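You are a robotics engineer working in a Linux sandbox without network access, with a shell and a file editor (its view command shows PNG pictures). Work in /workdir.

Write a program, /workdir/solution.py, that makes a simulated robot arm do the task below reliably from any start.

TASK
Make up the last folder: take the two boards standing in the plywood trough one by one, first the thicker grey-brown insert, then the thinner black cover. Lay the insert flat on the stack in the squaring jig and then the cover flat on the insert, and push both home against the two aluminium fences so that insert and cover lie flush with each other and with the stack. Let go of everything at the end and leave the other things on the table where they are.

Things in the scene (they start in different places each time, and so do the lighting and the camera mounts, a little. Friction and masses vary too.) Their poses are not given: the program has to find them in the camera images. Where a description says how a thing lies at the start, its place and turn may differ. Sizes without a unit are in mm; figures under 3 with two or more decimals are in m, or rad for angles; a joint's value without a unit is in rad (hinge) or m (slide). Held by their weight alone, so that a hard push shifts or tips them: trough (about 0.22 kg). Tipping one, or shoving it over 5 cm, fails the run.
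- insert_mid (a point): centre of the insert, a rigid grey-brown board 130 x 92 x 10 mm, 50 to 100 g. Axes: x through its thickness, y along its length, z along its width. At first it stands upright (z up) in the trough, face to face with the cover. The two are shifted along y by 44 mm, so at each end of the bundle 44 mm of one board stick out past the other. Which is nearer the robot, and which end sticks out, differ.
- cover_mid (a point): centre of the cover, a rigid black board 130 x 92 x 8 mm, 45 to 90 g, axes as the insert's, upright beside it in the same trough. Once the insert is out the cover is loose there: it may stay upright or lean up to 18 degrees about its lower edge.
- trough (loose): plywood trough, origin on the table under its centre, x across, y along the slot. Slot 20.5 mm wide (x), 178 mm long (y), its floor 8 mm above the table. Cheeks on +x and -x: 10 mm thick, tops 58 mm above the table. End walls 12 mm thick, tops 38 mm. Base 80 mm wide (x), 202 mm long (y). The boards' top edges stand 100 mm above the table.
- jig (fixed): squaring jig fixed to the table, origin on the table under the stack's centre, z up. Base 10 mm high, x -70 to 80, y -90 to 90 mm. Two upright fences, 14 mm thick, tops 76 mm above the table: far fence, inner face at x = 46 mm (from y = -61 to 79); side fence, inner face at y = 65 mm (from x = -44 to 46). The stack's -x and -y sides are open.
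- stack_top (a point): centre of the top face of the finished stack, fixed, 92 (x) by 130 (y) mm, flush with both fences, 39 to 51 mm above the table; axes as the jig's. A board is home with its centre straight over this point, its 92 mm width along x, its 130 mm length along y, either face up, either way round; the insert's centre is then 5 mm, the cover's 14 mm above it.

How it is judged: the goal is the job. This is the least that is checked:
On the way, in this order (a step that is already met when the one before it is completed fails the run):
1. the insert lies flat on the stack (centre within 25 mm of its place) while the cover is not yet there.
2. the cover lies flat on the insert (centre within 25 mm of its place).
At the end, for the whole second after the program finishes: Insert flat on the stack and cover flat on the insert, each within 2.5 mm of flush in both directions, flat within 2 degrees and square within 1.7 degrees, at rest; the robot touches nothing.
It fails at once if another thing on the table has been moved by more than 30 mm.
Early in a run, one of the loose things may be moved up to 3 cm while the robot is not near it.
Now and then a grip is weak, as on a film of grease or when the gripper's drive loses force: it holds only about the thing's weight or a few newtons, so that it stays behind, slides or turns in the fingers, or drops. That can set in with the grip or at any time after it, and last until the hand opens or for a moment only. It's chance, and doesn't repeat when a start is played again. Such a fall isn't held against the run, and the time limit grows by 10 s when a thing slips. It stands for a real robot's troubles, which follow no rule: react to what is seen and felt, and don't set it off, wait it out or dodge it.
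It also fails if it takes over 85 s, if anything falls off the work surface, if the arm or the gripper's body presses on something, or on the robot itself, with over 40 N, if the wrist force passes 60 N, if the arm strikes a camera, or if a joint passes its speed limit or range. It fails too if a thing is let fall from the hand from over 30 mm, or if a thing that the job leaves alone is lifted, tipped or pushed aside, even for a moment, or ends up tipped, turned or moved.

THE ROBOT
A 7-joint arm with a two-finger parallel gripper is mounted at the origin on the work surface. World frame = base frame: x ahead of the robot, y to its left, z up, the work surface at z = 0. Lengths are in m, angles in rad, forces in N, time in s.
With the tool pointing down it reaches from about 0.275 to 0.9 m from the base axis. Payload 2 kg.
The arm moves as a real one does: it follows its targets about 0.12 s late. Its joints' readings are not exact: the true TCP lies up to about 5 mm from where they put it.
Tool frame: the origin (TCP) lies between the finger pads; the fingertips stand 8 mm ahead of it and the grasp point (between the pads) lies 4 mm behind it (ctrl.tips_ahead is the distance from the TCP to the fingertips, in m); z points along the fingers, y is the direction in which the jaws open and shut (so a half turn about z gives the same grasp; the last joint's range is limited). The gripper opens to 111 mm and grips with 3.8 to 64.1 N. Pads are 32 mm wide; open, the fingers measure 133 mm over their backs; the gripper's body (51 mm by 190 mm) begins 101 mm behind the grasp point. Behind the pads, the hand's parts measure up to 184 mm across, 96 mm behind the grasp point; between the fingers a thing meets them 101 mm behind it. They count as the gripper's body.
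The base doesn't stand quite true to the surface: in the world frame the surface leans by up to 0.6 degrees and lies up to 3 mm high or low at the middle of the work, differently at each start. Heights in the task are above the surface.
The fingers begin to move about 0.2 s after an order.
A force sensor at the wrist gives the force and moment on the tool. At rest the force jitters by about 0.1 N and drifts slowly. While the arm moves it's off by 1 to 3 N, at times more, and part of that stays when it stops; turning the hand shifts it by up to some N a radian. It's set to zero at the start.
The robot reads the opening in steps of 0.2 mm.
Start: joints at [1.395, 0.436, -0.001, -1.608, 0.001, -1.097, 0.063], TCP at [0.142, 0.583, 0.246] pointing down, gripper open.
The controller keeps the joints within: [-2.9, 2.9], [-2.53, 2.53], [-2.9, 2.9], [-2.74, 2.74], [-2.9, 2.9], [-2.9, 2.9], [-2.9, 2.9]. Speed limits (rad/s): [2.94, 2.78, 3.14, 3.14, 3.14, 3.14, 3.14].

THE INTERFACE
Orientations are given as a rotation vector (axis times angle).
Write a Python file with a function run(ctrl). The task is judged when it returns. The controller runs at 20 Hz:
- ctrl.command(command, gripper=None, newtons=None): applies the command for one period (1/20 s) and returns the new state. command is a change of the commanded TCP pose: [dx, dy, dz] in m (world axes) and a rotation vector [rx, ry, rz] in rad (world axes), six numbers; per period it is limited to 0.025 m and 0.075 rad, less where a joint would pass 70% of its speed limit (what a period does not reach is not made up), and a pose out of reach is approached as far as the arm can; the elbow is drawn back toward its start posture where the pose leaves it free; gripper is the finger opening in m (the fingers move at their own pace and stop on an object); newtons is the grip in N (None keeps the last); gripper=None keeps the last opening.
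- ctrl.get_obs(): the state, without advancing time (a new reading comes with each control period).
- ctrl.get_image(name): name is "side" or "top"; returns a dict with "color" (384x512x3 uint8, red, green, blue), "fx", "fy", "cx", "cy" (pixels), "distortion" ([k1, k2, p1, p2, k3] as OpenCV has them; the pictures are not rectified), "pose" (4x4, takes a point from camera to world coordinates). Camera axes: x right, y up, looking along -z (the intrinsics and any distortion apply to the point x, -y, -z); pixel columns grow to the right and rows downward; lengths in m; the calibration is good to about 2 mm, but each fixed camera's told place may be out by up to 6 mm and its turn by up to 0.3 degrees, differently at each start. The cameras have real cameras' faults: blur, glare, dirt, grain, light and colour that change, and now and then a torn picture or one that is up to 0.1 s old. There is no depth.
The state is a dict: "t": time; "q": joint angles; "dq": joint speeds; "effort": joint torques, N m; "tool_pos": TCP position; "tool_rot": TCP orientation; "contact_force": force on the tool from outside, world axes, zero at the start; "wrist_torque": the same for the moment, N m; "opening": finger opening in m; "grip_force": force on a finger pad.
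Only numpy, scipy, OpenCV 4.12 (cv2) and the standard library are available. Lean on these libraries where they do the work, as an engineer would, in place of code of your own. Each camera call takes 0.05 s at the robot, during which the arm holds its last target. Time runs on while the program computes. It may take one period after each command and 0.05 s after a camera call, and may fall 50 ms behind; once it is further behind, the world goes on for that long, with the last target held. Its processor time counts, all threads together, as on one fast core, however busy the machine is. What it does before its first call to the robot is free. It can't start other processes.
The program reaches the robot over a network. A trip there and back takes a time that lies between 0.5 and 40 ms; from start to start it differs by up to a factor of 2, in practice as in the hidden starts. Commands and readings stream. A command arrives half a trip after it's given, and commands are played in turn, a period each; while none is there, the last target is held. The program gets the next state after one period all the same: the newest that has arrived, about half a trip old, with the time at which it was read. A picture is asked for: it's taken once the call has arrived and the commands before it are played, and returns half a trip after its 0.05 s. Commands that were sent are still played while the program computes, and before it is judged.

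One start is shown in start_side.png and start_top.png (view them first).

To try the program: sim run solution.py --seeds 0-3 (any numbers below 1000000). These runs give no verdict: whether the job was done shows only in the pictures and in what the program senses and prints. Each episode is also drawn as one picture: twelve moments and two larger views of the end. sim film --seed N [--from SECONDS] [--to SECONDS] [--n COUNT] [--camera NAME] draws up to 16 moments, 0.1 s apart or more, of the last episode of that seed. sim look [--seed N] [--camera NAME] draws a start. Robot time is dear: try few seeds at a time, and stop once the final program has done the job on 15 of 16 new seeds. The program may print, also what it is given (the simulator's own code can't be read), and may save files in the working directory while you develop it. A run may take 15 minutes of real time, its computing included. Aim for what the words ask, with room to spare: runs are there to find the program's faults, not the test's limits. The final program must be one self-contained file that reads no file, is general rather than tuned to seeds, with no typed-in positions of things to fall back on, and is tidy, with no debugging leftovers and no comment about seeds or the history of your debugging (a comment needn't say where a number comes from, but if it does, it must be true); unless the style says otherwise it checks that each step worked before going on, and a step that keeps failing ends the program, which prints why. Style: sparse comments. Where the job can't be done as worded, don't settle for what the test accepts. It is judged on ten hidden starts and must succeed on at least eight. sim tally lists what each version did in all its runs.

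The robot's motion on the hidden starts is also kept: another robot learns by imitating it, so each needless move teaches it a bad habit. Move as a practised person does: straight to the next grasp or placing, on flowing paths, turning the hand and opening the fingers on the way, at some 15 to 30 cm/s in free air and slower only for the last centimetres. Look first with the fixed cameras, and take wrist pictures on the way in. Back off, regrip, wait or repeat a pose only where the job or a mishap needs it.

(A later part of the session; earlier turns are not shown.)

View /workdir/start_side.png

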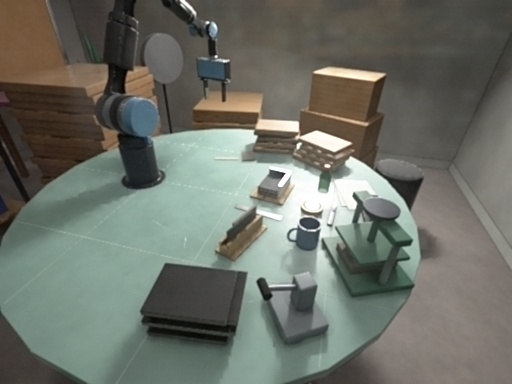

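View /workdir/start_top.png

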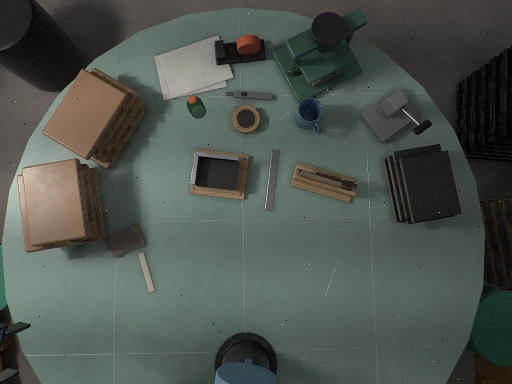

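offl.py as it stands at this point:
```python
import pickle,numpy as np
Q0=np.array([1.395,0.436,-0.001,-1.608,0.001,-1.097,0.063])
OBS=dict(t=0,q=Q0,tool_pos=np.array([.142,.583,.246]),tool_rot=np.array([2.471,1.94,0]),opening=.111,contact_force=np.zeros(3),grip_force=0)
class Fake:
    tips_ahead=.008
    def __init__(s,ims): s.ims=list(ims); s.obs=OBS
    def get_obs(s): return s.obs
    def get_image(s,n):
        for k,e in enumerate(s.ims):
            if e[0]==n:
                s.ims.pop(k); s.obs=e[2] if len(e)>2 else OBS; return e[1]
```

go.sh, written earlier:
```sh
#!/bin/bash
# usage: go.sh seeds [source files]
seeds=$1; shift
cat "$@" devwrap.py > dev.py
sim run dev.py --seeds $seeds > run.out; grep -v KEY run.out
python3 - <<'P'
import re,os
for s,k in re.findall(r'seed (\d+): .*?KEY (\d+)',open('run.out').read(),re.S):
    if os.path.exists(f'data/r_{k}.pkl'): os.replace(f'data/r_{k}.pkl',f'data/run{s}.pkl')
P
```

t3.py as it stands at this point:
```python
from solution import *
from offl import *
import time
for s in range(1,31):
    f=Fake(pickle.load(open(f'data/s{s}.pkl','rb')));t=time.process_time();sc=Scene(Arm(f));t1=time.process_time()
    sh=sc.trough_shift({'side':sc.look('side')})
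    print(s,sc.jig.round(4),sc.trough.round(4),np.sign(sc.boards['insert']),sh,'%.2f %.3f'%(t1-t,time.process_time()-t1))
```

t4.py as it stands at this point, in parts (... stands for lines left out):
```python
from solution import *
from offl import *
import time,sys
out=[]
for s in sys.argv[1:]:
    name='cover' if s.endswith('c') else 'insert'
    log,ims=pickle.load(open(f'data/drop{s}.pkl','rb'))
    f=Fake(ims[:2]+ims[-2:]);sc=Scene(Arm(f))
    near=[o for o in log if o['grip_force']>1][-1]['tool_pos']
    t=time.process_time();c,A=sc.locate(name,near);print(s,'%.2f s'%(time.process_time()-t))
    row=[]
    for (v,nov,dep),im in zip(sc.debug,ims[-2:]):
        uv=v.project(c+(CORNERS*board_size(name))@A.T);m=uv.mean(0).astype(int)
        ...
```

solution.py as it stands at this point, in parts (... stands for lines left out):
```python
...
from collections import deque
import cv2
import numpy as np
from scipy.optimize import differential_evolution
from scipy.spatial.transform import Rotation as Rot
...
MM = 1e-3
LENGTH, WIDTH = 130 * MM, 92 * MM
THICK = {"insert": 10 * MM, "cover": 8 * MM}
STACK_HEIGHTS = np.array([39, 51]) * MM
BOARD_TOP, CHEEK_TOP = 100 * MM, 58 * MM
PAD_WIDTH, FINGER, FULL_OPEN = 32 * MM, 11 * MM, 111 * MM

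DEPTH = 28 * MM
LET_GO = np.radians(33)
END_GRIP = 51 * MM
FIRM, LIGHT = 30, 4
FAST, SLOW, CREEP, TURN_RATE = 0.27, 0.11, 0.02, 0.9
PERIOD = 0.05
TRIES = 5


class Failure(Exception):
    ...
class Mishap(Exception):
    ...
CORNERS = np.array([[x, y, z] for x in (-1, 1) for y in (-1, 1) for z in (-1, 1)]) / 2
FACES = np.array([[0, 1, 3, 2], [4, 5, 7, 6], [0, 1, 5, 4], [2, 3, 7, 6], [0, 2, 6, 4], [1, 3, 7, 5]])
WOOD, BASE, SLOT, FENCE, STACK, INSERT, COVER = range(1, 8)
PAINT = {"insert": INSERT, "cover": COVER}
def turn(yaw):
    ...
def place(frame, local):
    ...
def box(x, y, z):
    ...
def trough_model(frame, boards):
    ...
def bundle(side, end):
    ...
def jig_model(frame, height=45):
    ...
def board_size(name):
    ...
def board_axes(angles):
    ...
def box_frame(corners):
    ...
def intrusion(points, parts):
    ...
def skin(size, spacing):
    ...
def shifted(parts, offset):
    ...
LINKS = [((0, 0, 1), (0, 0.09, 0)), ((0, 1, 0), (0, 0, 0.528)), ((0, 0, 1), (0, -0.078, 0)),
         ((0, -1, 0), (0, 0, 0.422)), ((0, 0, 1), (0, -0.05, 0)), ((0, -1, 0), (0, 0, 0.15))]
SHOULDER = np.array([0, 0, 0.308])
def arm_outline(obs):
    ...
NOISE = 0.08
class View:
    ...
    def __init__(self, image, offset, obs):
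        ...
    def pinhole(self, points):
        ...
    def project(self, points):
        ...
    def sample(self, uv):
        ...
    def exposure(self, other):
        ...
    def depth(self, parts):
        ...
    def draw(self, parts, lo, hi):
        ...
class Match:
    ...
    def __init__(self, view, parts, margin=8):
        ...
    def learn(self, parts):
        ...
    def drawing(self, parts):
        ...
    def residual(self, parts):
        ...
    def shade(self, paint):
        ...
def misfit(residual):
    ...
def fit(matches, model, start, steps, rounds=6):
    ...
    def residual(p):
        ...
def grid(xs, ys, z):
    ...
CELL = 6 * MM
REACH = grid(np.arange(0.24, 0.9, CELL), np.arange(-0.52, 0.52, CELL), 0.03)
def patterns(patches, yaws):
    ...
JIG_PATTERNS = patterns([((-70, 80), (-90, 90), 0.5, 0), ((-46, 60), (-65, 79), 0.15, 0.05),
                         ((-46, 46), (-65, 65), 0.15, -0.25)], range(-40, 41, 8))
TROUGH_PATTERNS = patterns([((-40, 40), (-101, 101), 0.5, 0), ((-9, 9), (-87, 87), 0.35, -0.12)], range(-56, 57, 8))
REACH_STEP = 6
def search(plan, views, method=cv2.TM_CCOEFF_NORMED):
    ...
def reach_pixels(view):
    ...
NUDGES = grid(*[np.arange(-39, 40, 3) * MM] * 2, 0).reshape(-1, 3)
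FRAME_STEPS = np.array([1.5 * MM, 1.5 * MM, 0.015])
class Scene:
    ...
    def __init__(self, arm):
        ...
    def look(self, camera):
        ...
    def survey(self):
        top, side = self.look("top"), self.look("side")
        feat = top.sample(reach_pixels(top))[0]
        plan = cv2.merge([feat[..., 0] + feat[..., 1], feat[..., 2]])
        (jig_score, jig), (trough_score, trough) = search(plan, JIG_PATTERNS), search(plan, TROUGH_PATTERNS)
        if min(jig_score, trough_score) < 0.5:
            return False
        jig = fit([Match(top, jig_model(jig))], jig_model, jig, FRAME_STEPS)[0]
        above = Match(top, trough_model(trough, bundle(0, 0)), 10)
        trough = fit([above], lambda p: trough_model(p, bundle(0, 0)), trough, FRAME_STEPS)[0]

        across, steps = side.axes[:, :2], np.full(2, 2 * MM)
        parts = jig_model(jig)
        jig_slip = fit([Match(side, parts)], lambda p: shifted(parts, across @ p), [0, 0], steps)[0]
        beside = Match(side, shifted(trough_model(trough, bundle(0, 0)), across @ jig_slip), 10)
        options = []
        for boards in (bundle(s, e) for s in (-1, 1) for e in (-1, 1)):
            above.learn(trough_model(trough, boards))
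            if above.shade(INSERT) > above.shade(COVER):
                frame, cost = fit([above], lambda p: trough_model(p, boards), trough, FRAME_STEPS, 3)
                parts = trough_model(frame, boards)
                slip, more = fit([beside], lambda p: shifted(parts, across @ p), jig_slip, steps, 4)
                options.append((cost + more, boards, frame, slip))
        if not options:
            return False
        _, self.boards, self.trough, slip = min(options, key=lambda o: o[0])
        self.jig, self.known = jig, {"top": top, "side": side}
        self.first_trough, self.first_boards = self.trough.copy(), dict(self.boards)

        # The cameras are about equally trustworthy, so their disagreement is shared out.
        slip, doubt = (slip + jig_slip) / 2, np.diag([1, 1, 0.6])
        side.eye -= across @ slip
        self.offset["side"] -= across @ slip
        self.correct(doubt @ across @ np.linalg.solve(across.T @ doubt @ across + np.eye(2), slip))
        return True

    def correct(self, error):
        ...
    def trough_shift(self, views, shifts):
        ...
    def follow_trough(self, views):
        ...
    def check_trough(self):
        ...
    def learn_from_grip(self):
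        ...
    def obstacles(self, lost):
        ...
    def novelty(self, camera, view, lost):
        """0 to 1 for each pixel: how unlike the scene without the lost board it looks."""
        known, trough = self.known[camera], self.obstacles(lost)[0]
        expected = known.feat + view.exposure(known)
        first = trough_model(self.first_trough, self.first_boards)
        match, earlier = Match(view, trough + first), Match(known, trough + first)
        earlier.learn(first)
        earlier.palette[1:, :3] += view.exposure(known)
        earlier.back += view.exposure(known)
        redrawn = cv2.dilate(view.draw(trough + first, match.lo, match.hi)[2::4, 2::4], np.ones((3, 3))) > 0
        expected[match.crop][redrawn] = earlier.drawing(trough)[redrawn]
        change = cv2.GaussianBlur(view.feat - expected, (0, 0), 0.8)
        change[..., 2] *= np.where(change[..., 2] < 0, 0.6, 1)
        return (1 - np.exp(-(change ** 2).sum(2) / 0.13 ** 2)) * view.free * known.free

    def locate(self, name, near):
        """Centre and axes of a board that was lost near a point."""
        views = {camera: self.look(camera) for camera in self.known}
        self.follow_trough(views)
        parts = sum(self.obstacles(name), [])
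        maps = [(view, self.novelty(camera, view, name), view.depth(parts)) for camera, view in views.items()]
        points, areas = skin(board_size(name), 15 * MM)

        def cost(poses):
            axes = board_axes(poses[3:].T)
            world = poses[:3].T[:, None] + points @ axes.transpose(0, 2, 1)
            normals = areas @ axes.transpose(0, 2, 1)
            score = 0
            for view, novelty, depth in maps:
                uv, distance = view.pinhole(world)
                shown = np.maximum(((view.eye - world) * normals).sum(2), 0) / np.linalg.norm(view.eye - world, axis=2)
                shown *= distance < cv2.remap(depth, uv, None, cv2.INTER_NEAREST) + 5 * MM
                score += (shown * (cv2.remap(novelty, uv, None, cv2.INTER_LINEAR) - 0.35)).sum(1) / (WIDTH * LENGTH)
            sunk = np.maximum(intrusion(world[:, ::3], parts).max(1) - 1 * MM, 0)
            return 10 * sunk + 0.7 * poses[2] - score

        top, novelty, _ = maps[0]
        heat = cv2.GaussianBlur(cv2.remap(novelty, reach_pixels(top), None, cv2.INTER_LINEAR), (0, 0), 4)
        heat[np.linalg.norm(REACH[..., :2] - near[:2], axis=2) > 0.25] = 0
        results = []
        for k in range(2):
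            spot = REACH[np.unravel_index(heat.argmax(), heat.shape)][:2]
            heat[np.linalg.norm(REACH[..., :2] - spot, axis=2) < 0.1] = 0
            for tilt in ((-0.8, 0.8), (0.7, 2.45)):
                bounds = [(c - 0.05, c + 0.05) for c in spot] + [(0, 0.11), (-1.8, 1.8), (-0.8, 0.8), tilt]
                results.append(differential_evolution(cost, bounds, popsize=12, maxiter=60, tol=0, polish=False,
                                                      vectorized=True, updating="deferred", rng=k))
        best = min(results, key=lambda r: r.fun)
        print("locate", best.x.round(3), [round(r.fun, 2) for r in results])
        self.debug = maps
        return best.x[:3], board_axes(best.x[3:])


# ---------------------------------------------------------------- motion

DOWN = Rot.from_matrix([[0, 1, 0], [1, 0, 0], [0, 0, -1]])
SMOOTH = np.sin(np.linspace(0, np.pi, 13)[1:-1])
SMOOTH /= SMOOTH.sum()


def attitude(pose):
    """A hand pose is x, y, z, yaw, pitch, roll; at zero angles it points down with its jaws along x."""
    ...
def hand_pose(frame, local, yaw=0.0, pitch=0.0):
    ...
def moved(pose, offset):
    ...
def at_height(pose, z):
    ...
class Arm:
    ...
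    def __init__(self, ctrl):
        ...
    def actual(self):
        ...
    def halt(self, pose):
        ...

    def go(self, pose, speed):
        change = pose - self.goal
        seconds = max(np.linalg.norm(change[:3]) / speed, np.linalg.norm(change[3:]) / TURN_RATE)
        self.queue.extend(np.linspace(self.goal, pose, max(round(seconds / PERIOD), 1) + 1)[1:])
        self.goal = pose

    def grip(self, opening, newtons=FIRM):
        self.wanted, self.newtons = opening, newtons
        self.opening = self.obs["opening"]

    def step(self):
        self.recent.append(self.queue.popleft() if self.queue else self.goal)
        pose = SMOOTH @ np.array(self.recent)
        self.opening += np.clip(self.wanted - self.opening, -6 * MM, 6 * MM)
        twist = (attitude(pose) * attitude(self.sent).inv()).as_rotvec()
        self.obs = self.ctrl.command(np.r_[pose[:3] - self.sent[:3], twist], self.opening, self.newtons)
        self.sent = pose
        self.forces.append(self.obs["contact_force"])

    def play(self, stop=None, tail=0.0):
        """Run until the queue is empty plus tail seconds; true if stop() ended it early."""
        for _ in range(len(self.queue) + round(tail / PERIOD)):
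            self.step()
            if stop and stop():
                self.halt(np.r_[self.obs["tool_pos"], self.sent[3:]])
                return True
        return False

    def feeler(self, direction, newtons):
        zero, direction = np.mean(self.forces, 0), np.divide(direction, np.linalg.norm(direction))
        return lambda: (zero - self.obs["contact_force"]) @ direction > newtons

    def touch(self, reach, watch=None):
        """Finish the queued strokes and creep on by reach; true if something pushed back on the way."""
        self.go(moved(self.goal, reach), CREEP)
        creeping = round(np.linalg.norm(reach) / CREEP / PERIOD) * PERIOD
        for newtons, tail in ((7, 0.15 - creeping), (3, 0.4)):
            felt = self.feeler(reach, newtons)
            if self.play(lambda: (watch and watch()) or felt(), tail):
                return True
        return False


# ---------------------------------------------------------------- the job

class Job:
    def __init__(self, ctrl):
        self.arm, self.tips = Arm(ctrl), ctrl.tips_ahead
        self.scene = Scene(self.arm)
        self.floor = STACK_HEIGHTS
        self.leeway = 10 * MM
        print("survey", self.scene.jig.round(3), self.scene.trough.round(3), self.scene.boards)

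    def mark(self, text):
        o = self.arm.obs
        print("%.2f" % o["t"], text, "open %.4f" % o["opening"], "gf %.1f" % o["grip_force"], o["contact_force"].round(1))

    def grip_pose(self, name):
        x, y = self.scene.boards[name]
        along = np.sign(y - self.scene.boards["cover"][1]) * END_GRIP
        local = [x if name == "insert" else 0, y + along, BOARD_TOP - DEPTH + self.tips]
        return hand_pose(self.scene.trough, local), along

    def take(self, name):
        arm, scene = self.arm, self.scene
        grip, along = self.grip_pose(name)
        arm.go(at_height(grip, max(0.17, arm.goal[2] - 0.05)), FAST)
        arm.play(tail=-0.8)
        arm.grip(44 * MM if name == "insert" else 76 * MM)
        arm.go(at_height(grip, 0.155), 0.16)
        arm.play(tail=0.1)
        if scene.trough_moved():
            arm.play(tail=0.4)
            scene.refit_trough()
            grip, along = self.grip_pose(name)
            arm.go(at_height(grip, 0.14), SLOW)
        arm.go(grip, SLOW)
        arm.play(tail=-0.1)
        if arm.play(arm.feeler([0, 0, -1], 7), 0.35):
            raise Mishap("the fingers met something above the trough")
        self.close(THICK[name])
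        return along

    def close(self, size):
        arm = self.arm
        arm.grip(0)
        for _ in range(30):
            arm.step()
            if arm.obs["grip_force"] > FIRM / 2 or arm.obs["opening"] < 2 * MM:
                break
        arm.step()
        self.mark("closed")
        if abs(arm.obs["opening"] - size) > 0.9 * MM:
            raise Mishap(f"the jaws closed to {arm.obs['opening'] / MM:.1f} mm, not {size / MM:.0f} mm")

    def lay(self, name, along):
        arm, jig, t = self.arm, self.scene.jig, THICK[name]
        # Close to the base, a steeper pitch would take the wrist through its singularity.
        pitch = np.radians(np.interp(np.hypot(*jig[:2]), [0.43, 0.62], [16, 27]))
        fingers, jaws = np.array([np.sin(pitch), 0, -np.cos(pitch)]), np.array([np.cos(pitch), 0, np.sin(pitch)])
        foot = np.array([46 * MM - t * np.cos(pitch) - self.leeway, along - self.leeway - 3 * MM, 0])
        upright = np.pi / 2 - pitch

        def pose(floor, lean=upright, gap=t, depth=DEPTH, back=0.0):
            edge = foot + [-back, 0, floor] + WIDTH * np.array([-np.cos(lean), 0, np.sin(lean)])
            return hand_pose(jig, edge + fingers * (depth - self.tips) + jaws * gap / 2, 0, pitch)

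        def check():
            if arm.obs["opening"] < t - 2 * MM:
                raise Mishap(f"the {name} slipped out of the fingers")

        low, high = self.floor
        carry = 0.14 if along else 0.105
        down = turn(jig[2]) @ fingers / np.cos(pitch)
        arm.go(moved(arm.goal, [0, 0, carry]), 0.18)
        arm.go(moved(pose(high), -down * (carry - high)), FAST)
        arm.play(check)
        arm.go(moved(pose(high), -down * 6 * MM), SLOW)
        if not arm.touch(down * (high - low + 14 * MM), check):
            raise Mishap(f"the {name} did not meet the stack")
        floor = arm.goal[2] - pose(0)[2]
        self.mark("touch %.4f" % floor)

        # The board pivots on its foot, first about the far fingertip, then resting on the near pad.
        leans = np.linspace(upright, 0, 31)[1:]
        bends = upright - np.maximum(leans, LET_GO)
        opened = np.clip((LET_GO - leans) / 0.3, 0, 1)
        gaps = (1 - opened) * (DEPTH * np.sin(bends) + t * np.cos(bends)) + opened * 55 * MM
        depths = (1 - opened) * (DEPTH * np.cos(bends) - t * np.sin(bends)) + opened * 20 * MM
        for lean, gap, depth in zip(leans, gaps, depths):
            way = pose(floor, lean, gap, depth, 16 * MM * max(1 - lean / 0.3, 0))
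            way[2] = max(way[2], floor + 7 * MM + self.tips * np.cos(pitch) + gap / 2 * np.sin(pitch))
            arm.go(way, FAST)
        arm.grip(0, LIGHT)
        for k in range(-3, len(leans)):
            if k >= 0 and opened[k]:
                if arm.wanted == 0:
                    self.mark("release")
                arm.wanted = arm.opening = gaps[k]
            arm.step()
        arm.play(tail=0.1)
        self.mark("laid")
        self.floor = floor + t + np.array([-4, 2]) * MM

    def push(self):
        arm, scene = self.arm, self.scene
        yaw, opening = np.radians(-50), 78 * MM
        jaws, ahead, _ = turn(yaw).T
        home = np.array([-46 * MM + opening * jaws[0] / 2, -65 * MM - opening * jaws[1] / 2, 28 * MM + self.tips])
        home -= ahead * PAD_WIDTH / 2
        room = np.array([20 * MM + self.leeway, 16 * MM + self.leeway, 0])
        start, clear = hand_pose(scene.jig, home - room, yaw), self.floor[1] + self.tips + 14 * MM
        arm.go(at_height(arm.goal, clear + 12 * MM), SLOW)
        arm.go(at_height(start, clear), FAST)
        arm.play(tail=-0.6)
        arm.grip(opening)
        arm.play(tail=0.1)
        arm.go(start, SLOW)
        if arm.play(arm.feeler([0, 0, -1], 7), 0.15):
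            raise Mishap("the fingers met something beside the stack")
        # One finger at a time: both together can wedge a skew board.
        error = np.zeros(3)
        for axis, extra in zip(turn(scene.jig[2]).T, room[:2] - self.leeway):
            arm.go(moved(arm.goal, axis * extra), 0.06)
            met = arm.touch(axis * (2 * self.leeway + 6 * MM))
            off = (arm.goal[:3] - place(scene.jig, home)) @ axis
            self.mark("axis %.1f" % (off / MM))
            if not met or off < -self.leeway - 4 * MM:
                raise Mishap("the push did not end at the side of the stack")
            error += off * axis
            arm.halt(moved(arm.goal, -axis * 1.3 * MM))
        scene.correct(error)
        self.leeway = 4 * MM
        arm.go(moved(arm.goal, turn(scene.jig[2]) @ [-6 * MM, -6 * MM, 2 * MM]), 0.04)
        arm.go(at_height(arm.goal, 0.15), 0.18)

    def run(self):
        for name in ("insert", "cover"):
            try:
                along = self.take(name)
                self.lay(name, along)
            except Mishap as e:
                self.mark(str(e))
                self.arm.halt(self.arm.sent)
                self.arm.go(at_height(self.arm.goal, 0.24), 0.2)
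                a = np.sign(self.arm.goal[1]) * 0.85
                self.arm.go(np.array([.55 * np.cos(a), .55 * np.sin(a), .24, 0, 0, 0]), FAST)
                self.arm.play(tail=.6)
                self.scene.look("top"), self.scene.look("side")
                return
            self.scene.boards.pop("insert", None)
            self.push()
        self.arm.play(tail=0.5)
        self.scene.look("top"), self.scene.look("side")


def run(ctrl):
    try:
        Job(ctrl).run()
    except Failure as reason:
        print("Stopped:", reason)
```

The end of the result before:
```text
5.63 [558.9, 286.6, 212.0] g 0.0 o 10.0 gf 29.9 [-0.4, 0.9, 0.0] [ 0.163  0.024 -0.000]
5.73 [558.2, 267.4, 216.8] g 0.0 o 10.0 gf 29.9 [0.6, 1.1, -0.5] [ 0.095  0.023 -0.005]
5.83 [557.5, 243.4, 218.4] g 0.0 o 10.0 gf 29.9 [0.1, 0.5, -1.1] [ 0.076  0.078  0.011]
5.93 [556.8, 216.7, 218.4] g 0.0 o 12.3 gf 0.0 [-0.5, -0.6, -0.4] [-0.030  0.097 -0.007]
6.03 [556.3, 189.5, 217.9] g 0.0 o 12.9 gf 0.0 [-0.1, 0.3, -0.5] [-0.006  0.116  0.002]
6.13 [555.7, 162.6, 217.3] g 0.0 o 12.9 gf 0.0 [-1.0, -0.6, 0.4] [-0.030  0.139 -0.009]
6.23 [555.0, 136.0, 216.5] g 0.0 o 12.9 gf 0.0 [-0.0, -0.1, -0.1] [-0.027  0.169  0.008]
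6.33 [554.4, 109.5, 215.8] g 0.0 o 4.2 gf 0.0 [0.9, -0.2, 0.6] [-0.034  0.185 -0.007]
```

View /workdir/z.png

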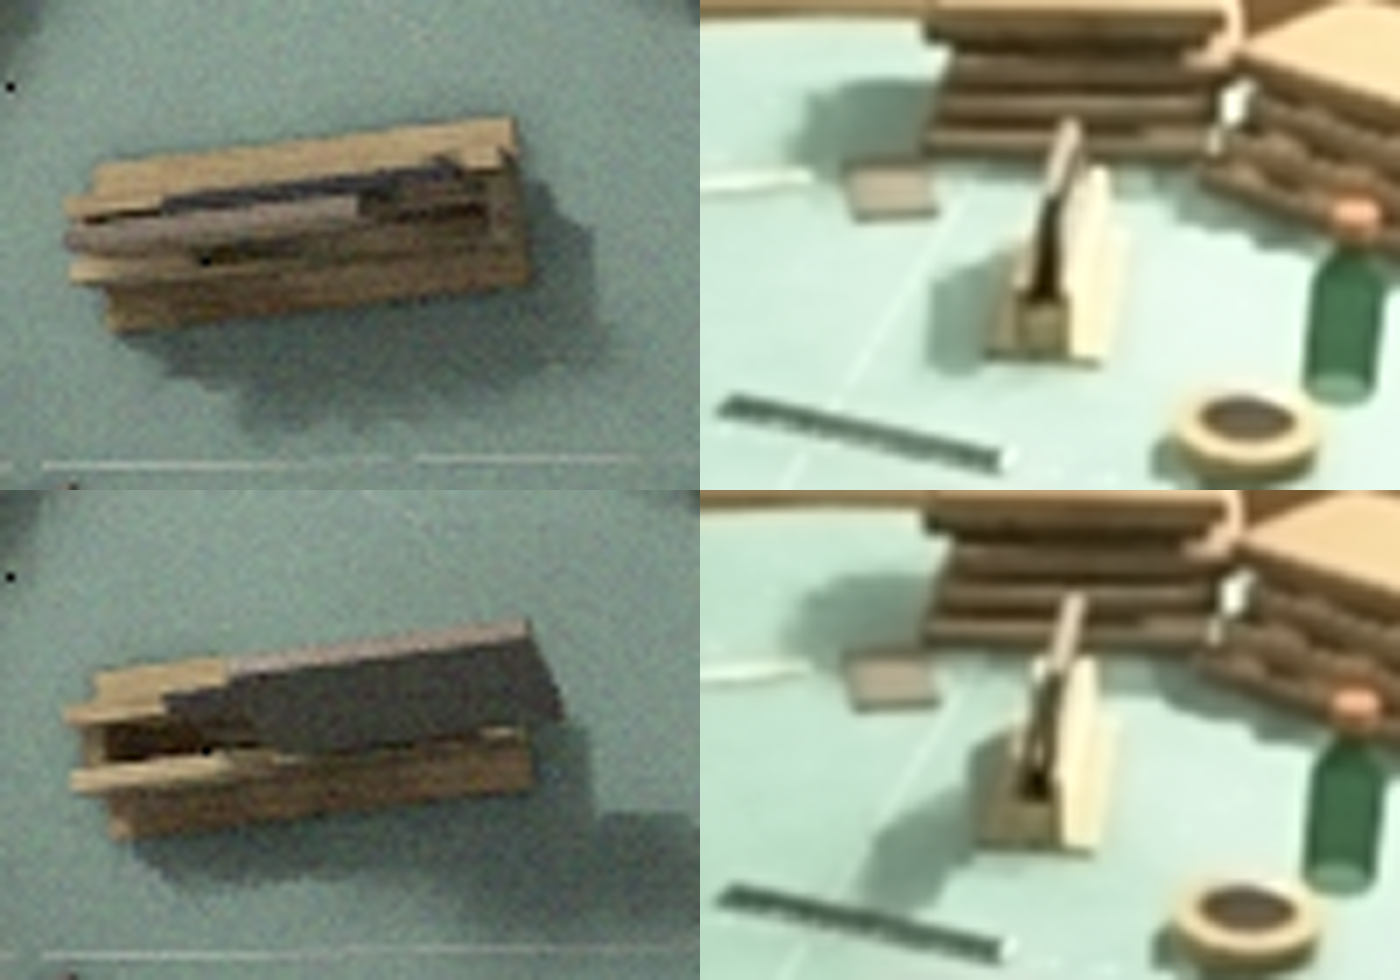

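```bash
cd /workdir; python3 - <<'E'
s=open('solution.py').read()
s=s.replace('''            sunk = np.maximum(intrusion(world[:, ::3], parts).max(1) - 1 * MM, 0)
            return 10 * sunk + 0.7 * poses[2] - score
''','''            sunk = intrusion(world[:, ::3], parts).max(1)
            return 10 * np.maximum(sunk - 1 * MM, 0) + 3 * np.maximum(-sunk - 3 * MM, 0) + 0.2 * poses[2] - score
''').replace("[(0, 0.11), (-1.8","[(0, 0.12), (-1.8").replace("[round(r.fun, 2) for r in results]","[(round(float(r.fun), 2), r.x.round(2).tolist()) for r in results[:2]]")
open('solution.py','w').write(s)
E
OMP_NUM_THREADS=1 python3 t4.py 13 14 15 16 17 18 19 21 | grep locate
cat > t5.py <<'E'
from solution import *
from offl import *
import io,contextlib
D=[]
for s in range(1,31):
    f=Fake(pickle.load(open(f'data/s{s}.pkl','rb')));sc=Scene(Arm(f));t0=sc.trough.copy()
    v={c:sc.look(c) for c in sc.known};r=[]
    with contextlib.redirect_stdout(io.StringIO()):
        for k in (['top'],['side'],['top','side']):
            sc.trough=t0.copy();sc.follow_trough({c:v[c] for c in k});r+=list(sc.trough-t0)
    D.append(r)
print((np.mean(D,0)*1e3).round(1),(np.std(D,0)*1e3).round(1))
for s in (13,14,15,16,17,18,19,21):
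    log,ims=pickle.load(open(f'data/drop{s}.pkl','rb'))
    f=Fake(ims[:2]+ims[-2:]);sc=Scene(Arm(f));t0=sc.trough.copy()
    with contextlib.redirect_stdout(io.StringIO()): sc.follow_trough({'top':sc.look('top')})
    print(s,((sc.trough-t0)*1e3).round(1),np.sign(sc.boards['insert']))
E
python3 t5.py
```

```text
locate [ 0.587  0.247  0.055 -0.036  0.146  1.56 ] [(0.04, [0.59, 0.25, 0.04, -0.03, -0.62, 0.76]), (-0.04, [0.59, 0.25, 0.05, -0.04, 0.15, 1.56])]
locate [ 0.504  0.065  0.005 -1.335  0.007  0.01 ] [(-0.73, [0.5, 0.07, 0.0, -1.34, 0.01, 0.01]), (-0.53, [0.5, 0.06, 0.03, 1.8, -0.01, 2.45])]
locate [ 0.534  0.029  0.005 -1.495  0.006 -0.014] [(-0.75, [0.53, 0.03, 0.0, -1.5, 0.01, -0.01]), (-0.54, [0.53, 0.02, 0.03, 1.67, -0.01, 2.45])]
locate [ 0.56   0.187  0.037  0.1   -0.016 -0.702] [(-0.04, [0.56, 0.19, 0.04, 0.1, -0.02, -0.7]), (-0.04, [0.58, 0.23, 0.08, 0.16, -0.02, 1.53])]
locate [ 0.586 -0.059  0.045  0.024 -0.014  1.556] [(-0.02, [0.57, -0.06, 0.03, 0.22, 0.0, 0.8]), (-0.09, [0.59, -0.06, 0.05, 0.02, -0.01, 1.56])]
locate [ 0.493 -0.227  0.053 -0.332  0.002  1.569] [(0.04, [0.49, -0.23, 0.07, -0.95, 0.78, -0.79]), (-0.09, [0.49, -0.23, 0.05, -0.33, -0.02, 1.56])]
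locate [ 0.459  0.103  0.058 -0.317 -0.029 -0.187] [(-0.37, [0.46, 0.1, 0.06, -0.32, -0.03, -0.19]), (-0.31, [0.47, 0.1, 0.06, -0.36, -0.28, 2.42])]
locate [ 0.515  0.186  0.008 -0.229 -0.032 -0.052] [(-0.6, [0.51, 0.19, 0.01, -0.23, -0.03, -0.05]), (-0.47, [0.52, 0.18, 0.03, -0.25, 0.01, 2.45])]
[-0.  -0.1 -0.8 -0.3  0.6 12.3 -0.  -0.1  0.1] [ 0.1  0.2  2.1  1.5  2.7 24.5  0.2  0.2  3.6]
13 [-3.3  0.1 12.9] [-1.  1.]
14 [-6.9 -1.4 25.2] [-1.  1.]
15 [-5.  -0.5 20.3] [ 1. -1.]
16 [-7.5 -4.1  7.5] [-1.  1.]
17 [-5.2  0.  26.2] [ 1. -1.]
18 [-5.   1.  13.6] [ 1. -1.]
19 [-0.7  0.1 18.6] [-1.  1.]
21 [-1.5  0.3 14.8] [-1.  1.]
```

```bash
cd /workdir; python3 - <<'E'
s=open('solution.py').read()
s=s.replace('''FIRM, LIGHT = 30, 4''','''FIRM, EASY, LIGHT = 30, 12, 4''').replace("TRIES = 5\n","TRIES = 6\n\n# Mean offset of the true hand from its readings, measured against the trough and the jig.\nHAND_OFFSET, HAND_TWIST = np.array([-4, 1]) * MM, 0.017\n")
s=s.replace('''DOWN = Rot.from_matrix([[0, 1, 0], [1, 0, 0], [0, 0, -1]])''','''DOWN = Rot.from_matrix([[0, 1, 0], [1, 0, 0], [0, 0, -1]]) * Rot.from_euler("z", HAND_TWIST)''')
s=s.replace('''np.eye(2), slip))
''','''np.eye(2), slip))
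        self.correct(-HAND_OFFSET)
''')
s=s.replace('''        print("locate", best''','''        self.clutter = self.find_clutter(top)
        print("locate", best''')
s=s.replace('''    def locate(self, name, near):''','''    def find_clutter(self, top):
        """Points of the table that something covers."""
        colour = top.sample(reach_pixels(top))[0][..., :2]
        return REACH[np.linalg.norm(colour - np.median(colour, (0, 1)), axis=2) > 0.09]

    def stack_shade(self, view):
        """How much lighter the top of the stack is than it was at first; None if it is hidden."""
        face = place(self.jig, grid(np.arange(-30, 31, 6) * MM, np.arange(-48, 49, 6) * MM, 0.06))
        known = self.known["top"]
        (now, free), (before, _) = view.sample(view.project(face)), known.sample(known.project(face))
        change = (now - before - view.exposure(known))[..., 2][free == 1]
        return np.median(change) if len(change) > 30 else None

    def locate(self, name, near):''')
s=s.replace('''        expected = known.feat + view.exposure(known)
''','''        expected = known.feat + view.exposure(known)
        if lost == "cover":
            self.paint_insert(view, expected)
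''') if False else s

a=s.index("    def grip(self, opening")
s=s[:a]+'''    def grip(self, opening, newtons=FIRM):
        self.wanted, self.newtons = opening, newtons
        self.opening = self.obs["opening"] if opening > 0 else min(self.opening, self.obs["opening"])

    def step(self):
        self.recent.append(self.queue.popleft() if self.queue else self.goal)
        pose = SMOOTH @ np.array(self.recent)
        self.opening += np.clip(self.wanted - self.opening, -6 * MM, 6 * MM)
        twist = (attitude(pose) * attitude(self.sent).inv()).as_rotvec()
        self.obs = self.ctrl.command(np.r_[pose[:3] - self.sent[:3], twist], self.opening, self.newtons)
        self.sent = pose
        self.forces.append(self.obs["contact_force"])

    def stop(self, rebound=(0, 0, 0)):
        self.halt(np.r_[self.obs["tool_pos"] + rebound, self.sent[3:]])

    def play(self, until=None, tail=0.0):
        """Run until the queue is empty plus tail seconds; true if until() stopped it early."""
        for _ in range(len(self.queue) + round(tail / PERIOD)):
            self.step()
            if until and until():
                self.stop()
                return True
            before, now = np.linalg.norm(self.forces[-2]), np.linalg.norm(self.forces[-1])
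            if before < 25 <= now:
                self.stop(self.forces[-1] / now * 4 * MM)
                raise Mishap("the hand ran into something")
        return False

    def feeler(self, direction, newtons):
        zero, direction = np.mean(self.forces, 0), np.divide(direction, np.linalg.norm(direction))
        return lambda: (zero - self.obs["contact_force"]) @ direction > newtons

    def touch(self, reach, newtons=3, watch=lambda: False):
        """Finish the queued strokes and creep on by reach; true if something pushed back on the way."""
        creeping = np.linalg.norm(reach) / CREEP
        self.go(moved(self.goal, reach), CREEP)
        for limit, tail in ((newtons + 3, 0.15 - creeping), (newtons, 0.4)):
            felt = self.feeler(reach, limit)
            if self.play(lambda: watch() or felt(), tail):
                return True
        return False

    def close(self):
        self.grip(0)
        self.play(lambda: self.obs["grip_force"] > FIRM / 2 or self.obs["opening"] < 2 * MM, 1.5)
        self.play(tail=PERIOD)
        return self.obs["opening"]


# ---------------------------------------------------------------- regripping a lost board

def pose_for(point, jaws, fingers):
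    """The hand pose with these axes, of the two that suits the last joint's range."""
    for sign in (1, -1):
        axes = np.c_[np.cross(sign * jaws, fingers), sign * jaws, fingers]
        yaw, pitch, roll = (Rot.from_matrix(axes) * DOWN.inv()).as_euler("ZYX")
        if -2.15 < yaw - np.arctan2(point[1], point[0]) <= np.pi - 2.15:
            break
    return np.r_[point, yaw, -pitch, roll]


def hand_points(opening, tips):
    finger = skin(np.array([PAD_WIDTH, FINGER, 0.1]), 8 * MM)[0] + [0, 0, tips - 0.05]
    body = skin(np.array([51, 190, 10]) * MM, 15 * MM)[0] + [0, 0, -0.105]
    return np.vstack([finger + [0, s * (opening + FINGER) / 2, 0] for s in (-1, 1)] + [body])


def plan_grip(name, centre, axes, parts, tips):
    """A clear grip (pose, opening, place along the board): by the top edge if it stands, else across its width."""
    width, length, normal = (axes * np.where(axes[2] < 0, -1, 1)).T
    if abs(length[2]) > 0.6:
        return None
    if normal[2] < 0.65:
        tip, jaws, fingers, opening = centre + width * (WIDTH / 2 - DEPTH), normal, -width, 40 * MM
    else:
        tip, jaws, fingers, opening = centre + normal * (THICK[name] / 2 - 5 * MM), width, -normal, FULL_OPEN
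    best, best_merit = None, -np.inf
    for along in np.array([0, -20, 20, -38, 38, -52, 52]) * MM:
        pose = pose_for(tip + length * along - fingers * tips, jaws, fingers)
        points = pose[:3] + attitude(pose).apply(hand_points(opening, tips))
        points[:, 2] = np.maximum(points[:, 2], np.where(points[:, 2] > -3 * MM, 6 * MM, -1))
        clearance = -intrusion(points, parts).max()
        merit = min(clearance, 6 * MM) - 0.05 * abs(along)
        if clearance > 1 * MM and merit > best_merit:
            sign = np.sign((attitude(pose) * DOWN.inv()).apply([0, 1, 0]) @ length)
            best, best_merit = (pose, opening, sign * along), merit
    return best


def plan_drag(centre, axes, clutter):
    """The shift of a lying board that crosses least clutter and leaves most room for the fingers."""
    def under(offset, margin):
        local = (clutter - centre - offset)[:, :2] @ axes[:2, :2] / np.linalg.norm(axes[:2, :2], axis=0)
        return (np.abs(local) < np.array([WIDTH, LENGTH]) / 2 + margin).all(1)

    others = ~under(0, 4 * MM)
    shifts = [turn(angle)[:, 0] * 45 * MM for angle in np.arange(16) * np.pi / 8]
    return min(shifts, key=lambda d: ((3 * under(d, 0) + under(d, [25 * MM, 0])) * others).sum() + 50 * d @ axes[:, 2] * -np.sign(axes[2, 2]))


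# ---------------------------------------------------------------- the job

class Job:
    def __init__(self, ctrl):
        self.arm, self.tips = Arm(ctrl), ctrl.tips_ahead
        self.scene = Scene(self.arm)
        self.name = "insert"
        self.in_slot = True
        self.floor = STACK_HEIGHTS
        self.doubt = np.array([6, 9]) * MM
        self.squared = False
        self.insert_shade = None
        print("survey", self.scene.jig.round(3), self.scene.trough.round(3), np.sign(self.scene.boards["insert"]))

    def mark(self, text):
        o = self.arm.obs
        print("%.2f" % o["t"], text, "open %.4f" % o["opening"], "gf %.1f" % o["grip_force"], o["contact_force"].round(1))

    def run(self):
        mishaps = 0
        while True:
            try:
                self.push(self.from_slot() if self.in_slot else self.from_elsewhere())
                if self.name == "cover":
                    return self.finish()
                self.scene.boards.pop("insert", None)
                self.name, self.in_slot = "cover", True
            except Mishap as reason:
                self.mark("MISHAP")
                print(f"{self.name}: {reason}")
                mishaps += 1
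                self.in_slot &= mishaps % 3 > 0
                self.back_off()
                if mishaps > TRIES:
                    raise Failure(f"too many mishaps, the last with the {self.name}: {reason}")

    def back_off(self):
        arm = self.arm
        if arm.queue:
            arm.stop()
        self.lost_at = arm.goal[:3]
        if arm.obs["opening"] < 20 * MM:
            arm.grip(30 * MM, LIGHT)
        elif arm.wanted == 0:
            arm.grip(min(arm.obs["opening"] + 12 * MM, FULL_OPEN), LIGHT)
        arm.play(tail=0.3)
        if not self.in_slot:
            arm.go(at_height(arm.goal, max(arm.goal[2], 0.2)), 0.18)

    def swing_aside(self, bearing, radius):
        self.arm.go(np.r_[turn(bearing)[:2, 0] * radius, 0.22, self.arm.goal[3], 0, 0], FAST)
        self.arm.play(tail=0.55)

    def slot_grip(self):
        boards = self.scene.boards
        x, y = boards[self.name]
        along = np.sign(y - boards["cover"][1]) * END_GRIP
        local = [x if along else 0, y + along, BOARD_TOP - DEPTH + self.tips]
        return hand_pose(self.scene.trough, local), along

    def from_slot(self):
        arm, scene, name = self.arm, self.scene, self.name
        grip, along = self.slot_grip()
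        far = np.linalg.norm((grip - arm.goal)[:2]) > 20 * MM
        if far:
            arm.go(at_height(grip, max(0.17, arm.goal[2] - 0.05)), FAST)
            arm.play(tail=-0.8)
        arm.grip(44 * MM if along else 76 * MM)
        if far:
            arm.go(at_height(grip, 0.155), 0.16)
        arm.play(tail=0.1 if far else 0.35)
        scene.check_trough()
        aimed, grip = grip, self.slot_grip()[0]
        if np.linalg.norm((grip - aimed)[:2]) > 6 * MM:
            arm.go(at_height(grip, max(arm.goal[2], 0.135)), SLOW)
        self.descend(grip)
        if name == "cover":
            self.check_insert()
        size = arm.close()
        self.mark("closed")
        if along and abs(size - THICK["cover"]) < 0.9 * MM:
            scene.boards = {board: (x, -y) for board, (x, y) in scene.boards.items()}
            scene.first_boards = dict(scene.boards)
        elif along and size > THICK[name] + 5 * MM:
            scene.boards[name] = np.add(scene.boards[name], [0, np.sign(along) * 8 * MM])
        if abs(size - THICK[name]) > 0.9 * MM:
            raise Mishap(f"the jaws closed to {size / MM:.1f} mm")
        if not self.squared:
            scene.learn_from_grip()
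        return self.lay_by_edge(along)

    def descend(self, grip):
        self.arm.go(grip, SLOW)
        self.arm.play(tail=min(0.15 - len(self.arm.queue) * PERIOD, 0))
        if self.arm.play(self.arm.feeler([0, 0, -1], 6), 0.35):
            self.arm.go(moved(self.arm.goal, [0, 0, 0.03]), SLOW)
            self.arm.play()
            raise Mishap("the fingers met something on the way down")

    def check_hold(self):
        if self.arm.obs["grip_force"] < 0.3 or self.arm.obs["opening"] < THICK[self.name] - 2 * MM:
            self.arm.stop([0, 0, 5 * MM])
            raise Mishap("it slipped out of the fingers")

    def carry(self, height, to):
        arm, start = self.arm, self.arm.goal[2]

        def watch():
            rise = arm.obs["tool_pos"][2] - start
            self.in_slot &= rise < 45 * MM
            self.check_hold()
            if rise < 8 * MM and self.in_slot and arm.obs["grip_force"] < FIRM / 2:
                arm.halt(at_height(arm.sent, start))
                raise Mishap("the grip is weak")

        arm.go(at_height(arm.goal, max(height, start + 0.05)), 0.18)
        arm.go(to, FAST)
        arm.play(watch)
        self.in_slot = False

    def lay_by_edge(self, along):
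        """Returns how far out, in x and y, the board may lie from home."""
        arm, jig, t = self.arm, self.scene.jig, THICK[self.name]
        # Close to the base, a steeper pitch would take the wrist through its singularity.
        pitch = np.radians(np.interp(np.hypot(*jig[:2]), [0.43, 0.62], [16, 27]))
        fingers, jaws = np.array([np.sin(pitch), 0, -np.cos(pitch)]), np.array([np.cos(pitch), 0, np.sin(pitch)])
        short = self.doubt + [t * np.cos(pitch) + 3 * MM, 3 * MM]
        foot = np.array([WIDTH / 2 - short[0], along - short[1], 0])
        upright = np.pi / 2 - pitch

        def pose(floor, lean=upright, gap=t, depth=DEPTH, back=0.0):
            edge = foot + [-back, 0, floor] + WIDTH * np.array([-np.cos(lean), 0, np.sin(lean)])
            return hand_pose(jig, edge + fingers * (depth - self.tips) + jaws * gap / 2, 0, pitch)

        def set_down():
            if not arm.touch([0, 0, low - high - 14 * MM], 4, self.check_hold):
                raise Mishap("it did not meet the stack")
            return arm.goal[2] - pose(0)[2]

        # Held off centre, a board can swing down in the fingers, so it is carried higher.
        low, high = self.floor
        foot_height = 0.14 if along else 0.105
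        slide = turn(jig[2]) @ fingers
        self.carry(foot_height + WIDTH - DEPTH + self.tips, moved(pose(high), -slide * (foot_height - high) / np.cos(pitch)))
        arm.newtons = EASY
        arm.go(pose(high + 6 * MM), SLOW)
        floor = set_down()
        self.mark("touch %.4f" % floor)
        if floor > high + 8 * MM:
            self.reseat(pose(self.floor.mean()), slide, along, (floor - self.floor.mean()) / np.cos(pitch))
            floor = self.floor.mean()

        # The board pivots on its foot, first about the far fingertip, then resting on the near pad.
        leans = np.linspace(upright, 0, 31)[1:]
        bends = upright - np.maximum(leans, LET_GO)
        opened = np.clip((LET_GO - leans) / 0.3, 0, 1)
        gaps = (1 - opened) * (DEPTH * np.sin(bends) + t * np.cos(bends)) + opened * 55 * MM
        depths = (1 - opened) * (DEPTH * np.cos(bends) - t * np.sin(bends)) + opened * 20 * MM
        for lean, gap, depth in zip(leans, gaps, depths):
            way = pose(floor, lean, gap, depth, 16 * MM * max(1 - lean / 0.3, 0))
            way[2] = max(way[2], floor + 7 * MM + self.tips * np.cos(pitch) + gap / 2 * np.sin(pitch))
            arm.go(way, FAST)
        arm.grip(0, LIGHT)
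        for k in range(-3, len(leans)):
            if k >= 0 and opened[k]:
                if arm.wanted == 0:
                    self.mark("release")
                arm.wanted = arm.opening = gaps[k]
            arm.step()
        self.mark("laid")
        self.laid_on = np.clip(floor + np.array([-4, 2]) * MM, low - 4 * MM, high + 4 * MM)
        return short + [2 * MM, self.doubt[1]]

    def reseat(self, seated, slide, along, sag):
        """The board has slid or swung down in the fingers: stand its low corner in place and rock it level."""
        arm = self.arm
        reach, drop = LENGTH / 2 + abs(along), WIDTH - DEPTH + 12 * MM
        radius, level = np.hypot(reach, drop), np.arctan2(drop, reach)
        outward = np.sign(along) * turn(self.scene.jig[2])[:, 1]
        swung = np.arcsin(min((drop + sag) / radius, 0.98))
        arc = [moved(seated, outward * (radius * np.cos(a) - reach) - slide * (radius * np.sin(a) - drop))
               for a in np.linspace(swung, level, 12)]
        self.mark("reseat %.0f" % np.degrees(swung - level))
        arm.go(moved(arm.goal, [0, 0, 8 * MM]), SLOW)
        arm.go(moved(arc[0], [0, 0, 8 * MM]), SLOW)
        arm.touch([0, 0, -14 * MM], 2)
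        arm.newtons = LIGHT
        for way in arc[1:]:
            arm.go(way, 0.05)
        arm.play(self.check_hold, 0.3)
        self.mark("reseated")

    def lay_flat(self, along):
        arm, (low, high) = self.arm, self.floor
        short = self.doubt + [FINGER + 5 * MM, 3 * MM]
        above = hand_pose(self.scene.jig, [-short[0], along - short[1], high + self.tips + 12 * MM])
        self.carry(0.135, at_height(above, 0.125))
        arm.go(above, SLOW)
        if not arm.touch([0, 0, low - high - 22 * MM], 3, self.check_hold):
            raise Mishap("it did not meet the stack")
        self.mark("flat touch")
        arm.halt(moved(arm.goal, [0, 0, 1 * MM]))
        arm.grip(WIDTH + 7 * MM)
        arm.play(tail=0.35)
        self.laid_on = self.floor
        return short + self.doubt

    def from_elsewhere(self):
        arm, scene, name = self.arm, self.scene, self.name
        for _ in range(3):
            self.swing_aside(np.copysign(0.85, arm.goal[1]), 0.55)
            centre, axes = scene.locate(name, self.lost_at)
            self.mark("located")
            corners = centre + CORNERS * board_size(name) @ axes.T

            x, y, z = (centre - place(scene.trough, [0, 0, 0])) @ turn(scene.trough[2])
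            if abs(x) < 14 * MM and abs(y) < 30 * MM and abs(z - 54 * MM) < 8 * MM and abs(axes[2, 2]) < 0.35:
                scene.boards[name] = np.sign(x) * 4.5 * MM, np.clip(y, -24 * MM, 24 * MM)
                self.in_slot = True
                return self.from_slot()

            on_jig = (corners - place(scene.jig, [0, 0, 0])) @ turn(scene.jig[2])
            out = -on_jig.min(0)[:2] - [WIDTH / 2, LENGTH / 2]
            square = abs(axes[:, 1] @ turn(scene.jig[2])[:, 1]) > 0.93 and abs(axes[2, 2]) > 0.96
            if square and np.all(out < 50 * MM) and np.all(on_jig.max(0)[:2] < [53 * MM, 72 * MM]) and centre[2] > 0.03:
                self.laid_on = self.floor
                return np.maximum(out, 0) + self.doubt

            plan = plan_grip(name, centre, axes, sum(scene.obstacles(name), []), self.tips)
            if plan:
                return self.regrip(*plan)
            if abs(axes[2, 2]) < 0.5:
                break
            self.drag(centre + [0, 0, THICK[name] / 2], plan_drag(centre, axes, scene.clutter))
        raise Failure(f"the {name} lies where the fingers cannot take it")

    def come_over(self, pose, opening):
        arm, back = self.arm, attitude(pose).apply([0, 0, -0.05])
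        arm.go(at_height(moved(pose, back), max(pose[2] + 0.06, 0.16)), FAST)
        arm.grip(opening)
        arm.play()
        arm.go(moved(pose, back), 0.18)

    def regrip(self, pose, opening, along):
        arm, flat = self.arm, opening > WIDTH
        self.mark("regrip %s %.3f %.3f" % (pose.round(3), opening, along))
        self.come_over(pose, opening)
        if flat:
            ahead = attitude(pose).apply([0, 0, 1])
            arm.go(moved(pose, -ahead * 12 * MM), SLOW)
            if arm.touch(ahead * 21 * MM):
                arm.halt(moved(arm.goal, -ahead * 1.5 * MM))
            self.mark("down %s" % arm.goal.round(3))
        else:
            self.descend(pose)
        size = arm.close()
        self.mark("closed")
        if abs(size - (WIDTH if flat else THICK[self.name])) > (4 if flat else 0.9) * MM:
            raise Mishap(f"the jaws closed to {size / MM:.1f} mm")
        return self.lay_flat(along) if flat else self.lay_by_edge(along)

    def drag(self, point, shift):
        """Press on a lying board with the fingertips and draw it into the open."""
        arm = self.arm
        self.mark("drag %s" % shift.round(3))
        pose = pose_for(point + [0, 0, self.tips + 16 * MM], shift / np.linalg.norm(shift), np.array([0, 0, -1]))
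        self.come_over(pose, 10 * MM)
        arm.go(pose, SLOW)
        arm.play(tail=0.1)
        unloaded = arm.obs["contact_force"][2]
        if not arm.touch([0, 0, -30 * MM]):
            raise Mishap("it is not where it was seen")
        steps = 30
        for _ in range(100):
            load = arm.obs["contact_force"][2] - unloaded
            steps -= load > 2
            arm.halt(moved(arm.goal, shift / 30 * (load > 2) + [0, 0, np.clip((load - 6) * 0.06, -0.4, 1) * MM]))
            arm.play(tail=PERIOD)
            if steps == 0:
                break
        arm.go(at_height(arm.goal, 0.2), 0.18)

    def push(self, out):
        """Push the board home with one finger at each open side, until they meet the stack."""
        arm, scene = self.arm, self.scene
        yaw, opening = np.radians(-50), 78 * MM
        jaws, ahead, _ = turn(yaw).T
        home = np.array([opening * jaws[0] - WIDTH, -opening * jaws[1] - LENGTH, 0]) / 2 - ahead * PAD_WIDTH / 2
        home[2] = 29 * MM + self.tips
        room = out + 8 * MM
        start = hand_pose(scene.jig, home - [*room, 0], yaw)
        clear = self.laid_on[1] + THICK[self.name] + self.tips + 14 * MM
        arm.go(at_height(arm.goal, max(arm.goal[2], clear + 12 * MM)), SLOW)
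        if np.linalg.norm((start - arm.goal)[:2]) > 0.2:
            arm.go(at_height(start, 0.15), FAST)
        arm.go(at_height(start, clear), 0.18)
        arm.play(tail=-0.6)
        arm.grip(opening)
        arm.play(tail=0.1)
        arm.go(start, SLOW)
        if arm.play(arm.feeler([0, 0, -1], 6), 0.15):
            raise Mishap("the fingers met something beside the stack")

        # One finger at a time: both together can wedge a skew board.
        error = np.zeros(3)
        for axis, distance, doubt in zip(turn(scene.jig[2]).T, room, self.doubt):
            arm.go(moved(arm.goal, axis * (distance - doubt - 1 * MM)), 0.06)
            met = arm.touch(axis * (doubt + 16 * MM))
            off = (arm.goal[:3] - place(scene.jig, home)) @ axis
            self.mark("axis %.1f" % (off / MM))
            arm.halt(moved(arm.goal, -axis * 1.3 * MM))
            if not met or off < (-1.5 * MM if self.squared else -15 * MM):
                arm.halt(moved(arm.goal, -axis * 3 * MM))
                raise Mishap("the push did not end at the side of the stack")
            error += off * axis
        scene.correct(error)
        self.squared, self.doubt = True, np.array([3, 3]) * MM
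        if self.name == "insert":
            self.floor = self.laid_on + THICK["insert"]
        arm.go(moved(arm.goal, turn(scene.jig[2]) @ [-6 * MM, -6 * MM, 2 * MM]), 0.04)
        arm.go(at_height(arm.goal, 0.14), 0.18)

    def check_insert(self):
        if self.insert_shade is not None:
            return
        top = self.scene.look("top")
        shade = self.scene.stack_shade(top)
        self.mark("insert shade %s" % shade)
        if shade is not None and shade < 0.05:
            self.name, self.in_slot, self.floor = "insert", False, STACK_HEIGHTS
            raise Mishap("it is not on the stack")
        self.insert_shade = shade

    def finish(self):
        x, y, _ = self.scene.jig
        self.swing_aside(np.arctan2(y + np.copysign(0.16, y) - 0.04, x - 0.05), np.hypot(x, y))
        shade = self.scene.stack_shade(self.scene.look("top"))
        self.mark("cover shade %s" % shade)
        if shade is not None and shade > 0.6 * (self.insert_shade or 0.2):
            raise Mishap("it is not on the stack")
        print("Insert and cover are home.")


def run(ctrl):
    try:
        Job(ctrl).run()
    except Failure as reason:
        print("Stopped:", reason)
'''
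open('solution.py','w').write(s)
E
./go.sh 22-25
```

```text
seed 22: ran (33.82 s, 0.38 s of it while the program computed)
  peaks (forces smoothed over 0.04 s; joint_speed as a share of its limit): {'wrist_N': 11.05, 'joint_speed': 0.44}
  printed:
    survey [ 0.489 -0.16   0.201] [0.678 0.235 0.067] [ 1. -1.]
    shift [0. 0. 0.] 0.0
    5.13 closed open 0.0100 gf 30.0 [-0.5  0.3  3.2]
    grip shift 0.0 0.0
    5.31 MISHAP open 0.0100 gf 6.7 [ 0.  -0.1 -0.1]
    insert: the grip is weak
    shift [ 0.    -0.003  0.   ] 0.0043486357
    7.03 closed open 0.0100 gf 30.0 [-0.1 -0.   0.5]
    grip shift 0.0 0.0
    10.95 touch 0.0530 open 0.0100 gf 12.0 [-2.6 -0.8 13.4]
    11.85 release open 0.0169 gf 6.7 [ 0.4 -0.3  4.4]
    12.60 laid open 0.0549 gf 0.0 [ 0.2 -0.2 -0.1]
    15.65 axis -0.4 open 0.0780 gf 2.2 [-5.  -1.2  0.9]
    16.80 axis 0.6 open 0.0780 gf 2.0 [-0.6 -4.1 -0.9]
    shift [0. 0. 0.] 0.0
    20.82 insert shade 0.21511257 open 0.0760 gf 0.0 [-0.3 -0.7 -1. ]
    21.79 closed open 0.0080 gf 30.0 [-0.1  0.  -0.4]
    25.29 touch 0.0617 open 0.0080 gf 12.0 [-1.7  0.7  5.6]
    26.19 release open 0.0157 gf 5.6 [0.  0.6 3.9]
    26.94 laid open 0.0547 gf 0.0 [-0.2 -0.3 -0.3]
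    29.84 axis 0.1 open 0.0780 gf 2.3 [-4.5 -3.4  0.4]
    30.59 axis 0.1 open 0.0780 gf 3.1 [-1.2 -6.7 -2.8]
    32.44 cover shade 0.07500583 open 0.0780 gf 0.0 [-0.4 -1.   0.1]
    Insert and cover are home.
seed 23: ran (33.57 s, 0.41 s of it while the program computed)
  peaks (forces smoothed over 0.04 s; joint_speed as a share of its limit): {'wrist_N': 14.5, 'joint_speed': 0.41}
  printed:
    survey [ 0.485  0.141 -0.073] [ 0.61  -0.294  0.034] [-1.  1.]
    shift [0. 0. 0.] 0.0
    6.09 closed open 0.0100 gf 29.9 [-0.3  0.4 -0.4]
    grip shift -0.0030000000000000005 0.051032722
    10.53 touch 0.0413 open 0.0100 gf 12.0 [-2.4 -0.3 13.7]
    11.43 release open 0.0199 gf 5.6 [-1.   2.1  7.4]
    12.18 laid open 0.0547 gf 0.0 [-0.4  0.4 -0.7]
    15.12 axis -1.0 open 0.0780 gf 1.8 [-3.7 -0.   1.4]
    16.57 axis 5.1 open 0.0780 gf 2.6 [ 0.2 -5.5  0.2]
    shift [0. 0. 0.] 0.0
    20.30 insert shade 0.1379937 open 0.0760 gf 0.0 [-0.3 -0.2 -0.7]
    21.28 closed open 0.0080 gf 30.0 [-0.   0.2 -0.1]
    24.88 touch 0.0513 open 0.0080 gf 12.0 [-3.4 -1.6 16.6]
    25.78 release open 0.0183 gf 5.5 [-1.5  0.7  7.4]
    26.53 laid open 0.0547 gf 0.0 [0.3 0.3 0.4]
    29.38 axis -0.1 open 0.0780 gf 1.9 [-4.1  0.6  2.8]
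    30.18 axis 0.0 open 0.0780 gf 3.4 [ 0.3 -6.9 -0.3]
    32.18 cover shade 0.00059372187 open 0.0780 gf 0.0 [-0.4  0.6  0.2]
    Insert and cover are home.
seed 24: ran (29.77 s, 0.4 s of it while the program computed)
  peaks (forces smoothed over 0.04 s; joint_speed as a share of its limit): {'wrist_N': 9.56, 'joint_speed': 0.42}
  printed:
    survey [ 0.62  -0.209  0.192] [0.466 0.081 0.157] [-1.  1.]
    shift [0. 0. 0.] 0.0
    4.54 closed open 0.0100 gf 29.9 [-0.8 -0.3  3.2]
    grip shift -0.003 0.061627626
    8.51 touch 0.0460 open 0.0100 gf 12.0 [-2.9  1.4 11.5]
    9.36 release open 0.0181 gf 5.0 [-0.7  0.9  3.4]
    10.16 laid open 0.0549 gf 0.0 [-0.4  0.4 -0.6]
    13.11 axis -2.2 open 0.0780 gf 1.5 [-3.6 -1.   2.1]
    13.96 axis -6.3 open 0.0780 gf 2.4 [-0.4 -4.5 -1.9]
    shift [0. 0. 0.] 0.0
    17.33 insert shade 0.1848883 open 0.0760 gf 0.0 [-0.1 -0.1 -0.3]
    18.30 closed open 0.0080 gf 30.0 [-0.1  0.3  0.6]
    21.30 touch 0.0565 open 0.0080 gf 12.0 [-3.4  1.1 12.1]
    22.15 release open 0.0157 gf 4.7 [0.3 1.2 2. ]
    22.95 laid open 0.0549 gf 0.0 [ 0.4 -0.   0.1]
    25.80 axis 0.1 open 0.0780 gf 1.8 [-3.4 -0.5  1.1]
    26.55 axis 0.0 open 0.0780 gf 2.6 [-0.1 -4.5 -2.1]
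    28.40 cover shade 0.0005210638 open 0.0780 gf 0.0 [-0.3  0.2 -0.1]
    Insert and cover are home.
seed 25: ran (32.07 s, 0.39 s of it while the program computed)
  peaks (forces smoothed over 0.04 s; joint_speed as a share of its limit): {'wrist_N': 14.76, 'joint_speed': 0.25}
  printed:
    survey [0.544 0.086 0.171] [ 0.627 -0.258 -0.189] [-1.  1.]
    shift [0. 0. 0.] 0.0
    6.00 closed open 0.0100 gf 29.9 [-0.5  0.1 -0.2]
    grip shift -0.002 0.043103725
    9.97 touch 0.0438 open 0.0100 gf 12.0 [-2.9  0.4  5.9]
    10.88 release open 0.0181 gf 5.2 [-1.3  0.8  5. ]
    11.62 laid open 0.0549 gf 0.0 [0.2 0.1 0.6]
    14.68 axis 0.8 open 0.0780 gf 2.4 [-5.1 -1.2  2.7]
    15.88 axis 0.8 open 0.0780 gf 2.0 [-0.4 -3.6 -0.4]
    shift [ 0.    -0.003  0.   ] 0.0035916418
    19.16 insert shade 0.15885592 open 0.0760 gf 0.0 [0.1 0.1 0.1]
    20.13 closed open 0.0080 gf 30.0 [-0.2  0.2 -0.2]
    23.38 touch 0.0537 open 0.0080 gf 12.0 [-4.6 -0.5 18.2]
    24.28 release open 0.0165 gf 4.9 [-0.4  0.8  3.4]
    25.03 laid open 0.0549 gf 0.0 [0.2 0.1 0.2]
    27.88 axis -0.0 open 0.0780 gf 2.0 [-4.1 -1.   2.3]
    28.63 axis 0.1 open 0.0780 gf 3.2 [ 0.4 -5.7 -1.1]
    30.68 cover shade 0.0066123605 open 0.0780 gf 0.0 [0.1 0.9 0. ]
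    Insert and cover are home.
seed 22 drawn, picture: /workdir/pics/film_50_22.png
seed 23 drawn, picture: /workdir/pics/film_50_23.png
seed 24 drawn, picture: /workdir/pics/film_50_24.png
seed 25 drawn, picture: /workdir/pics/film_50_25.png
4 run
```

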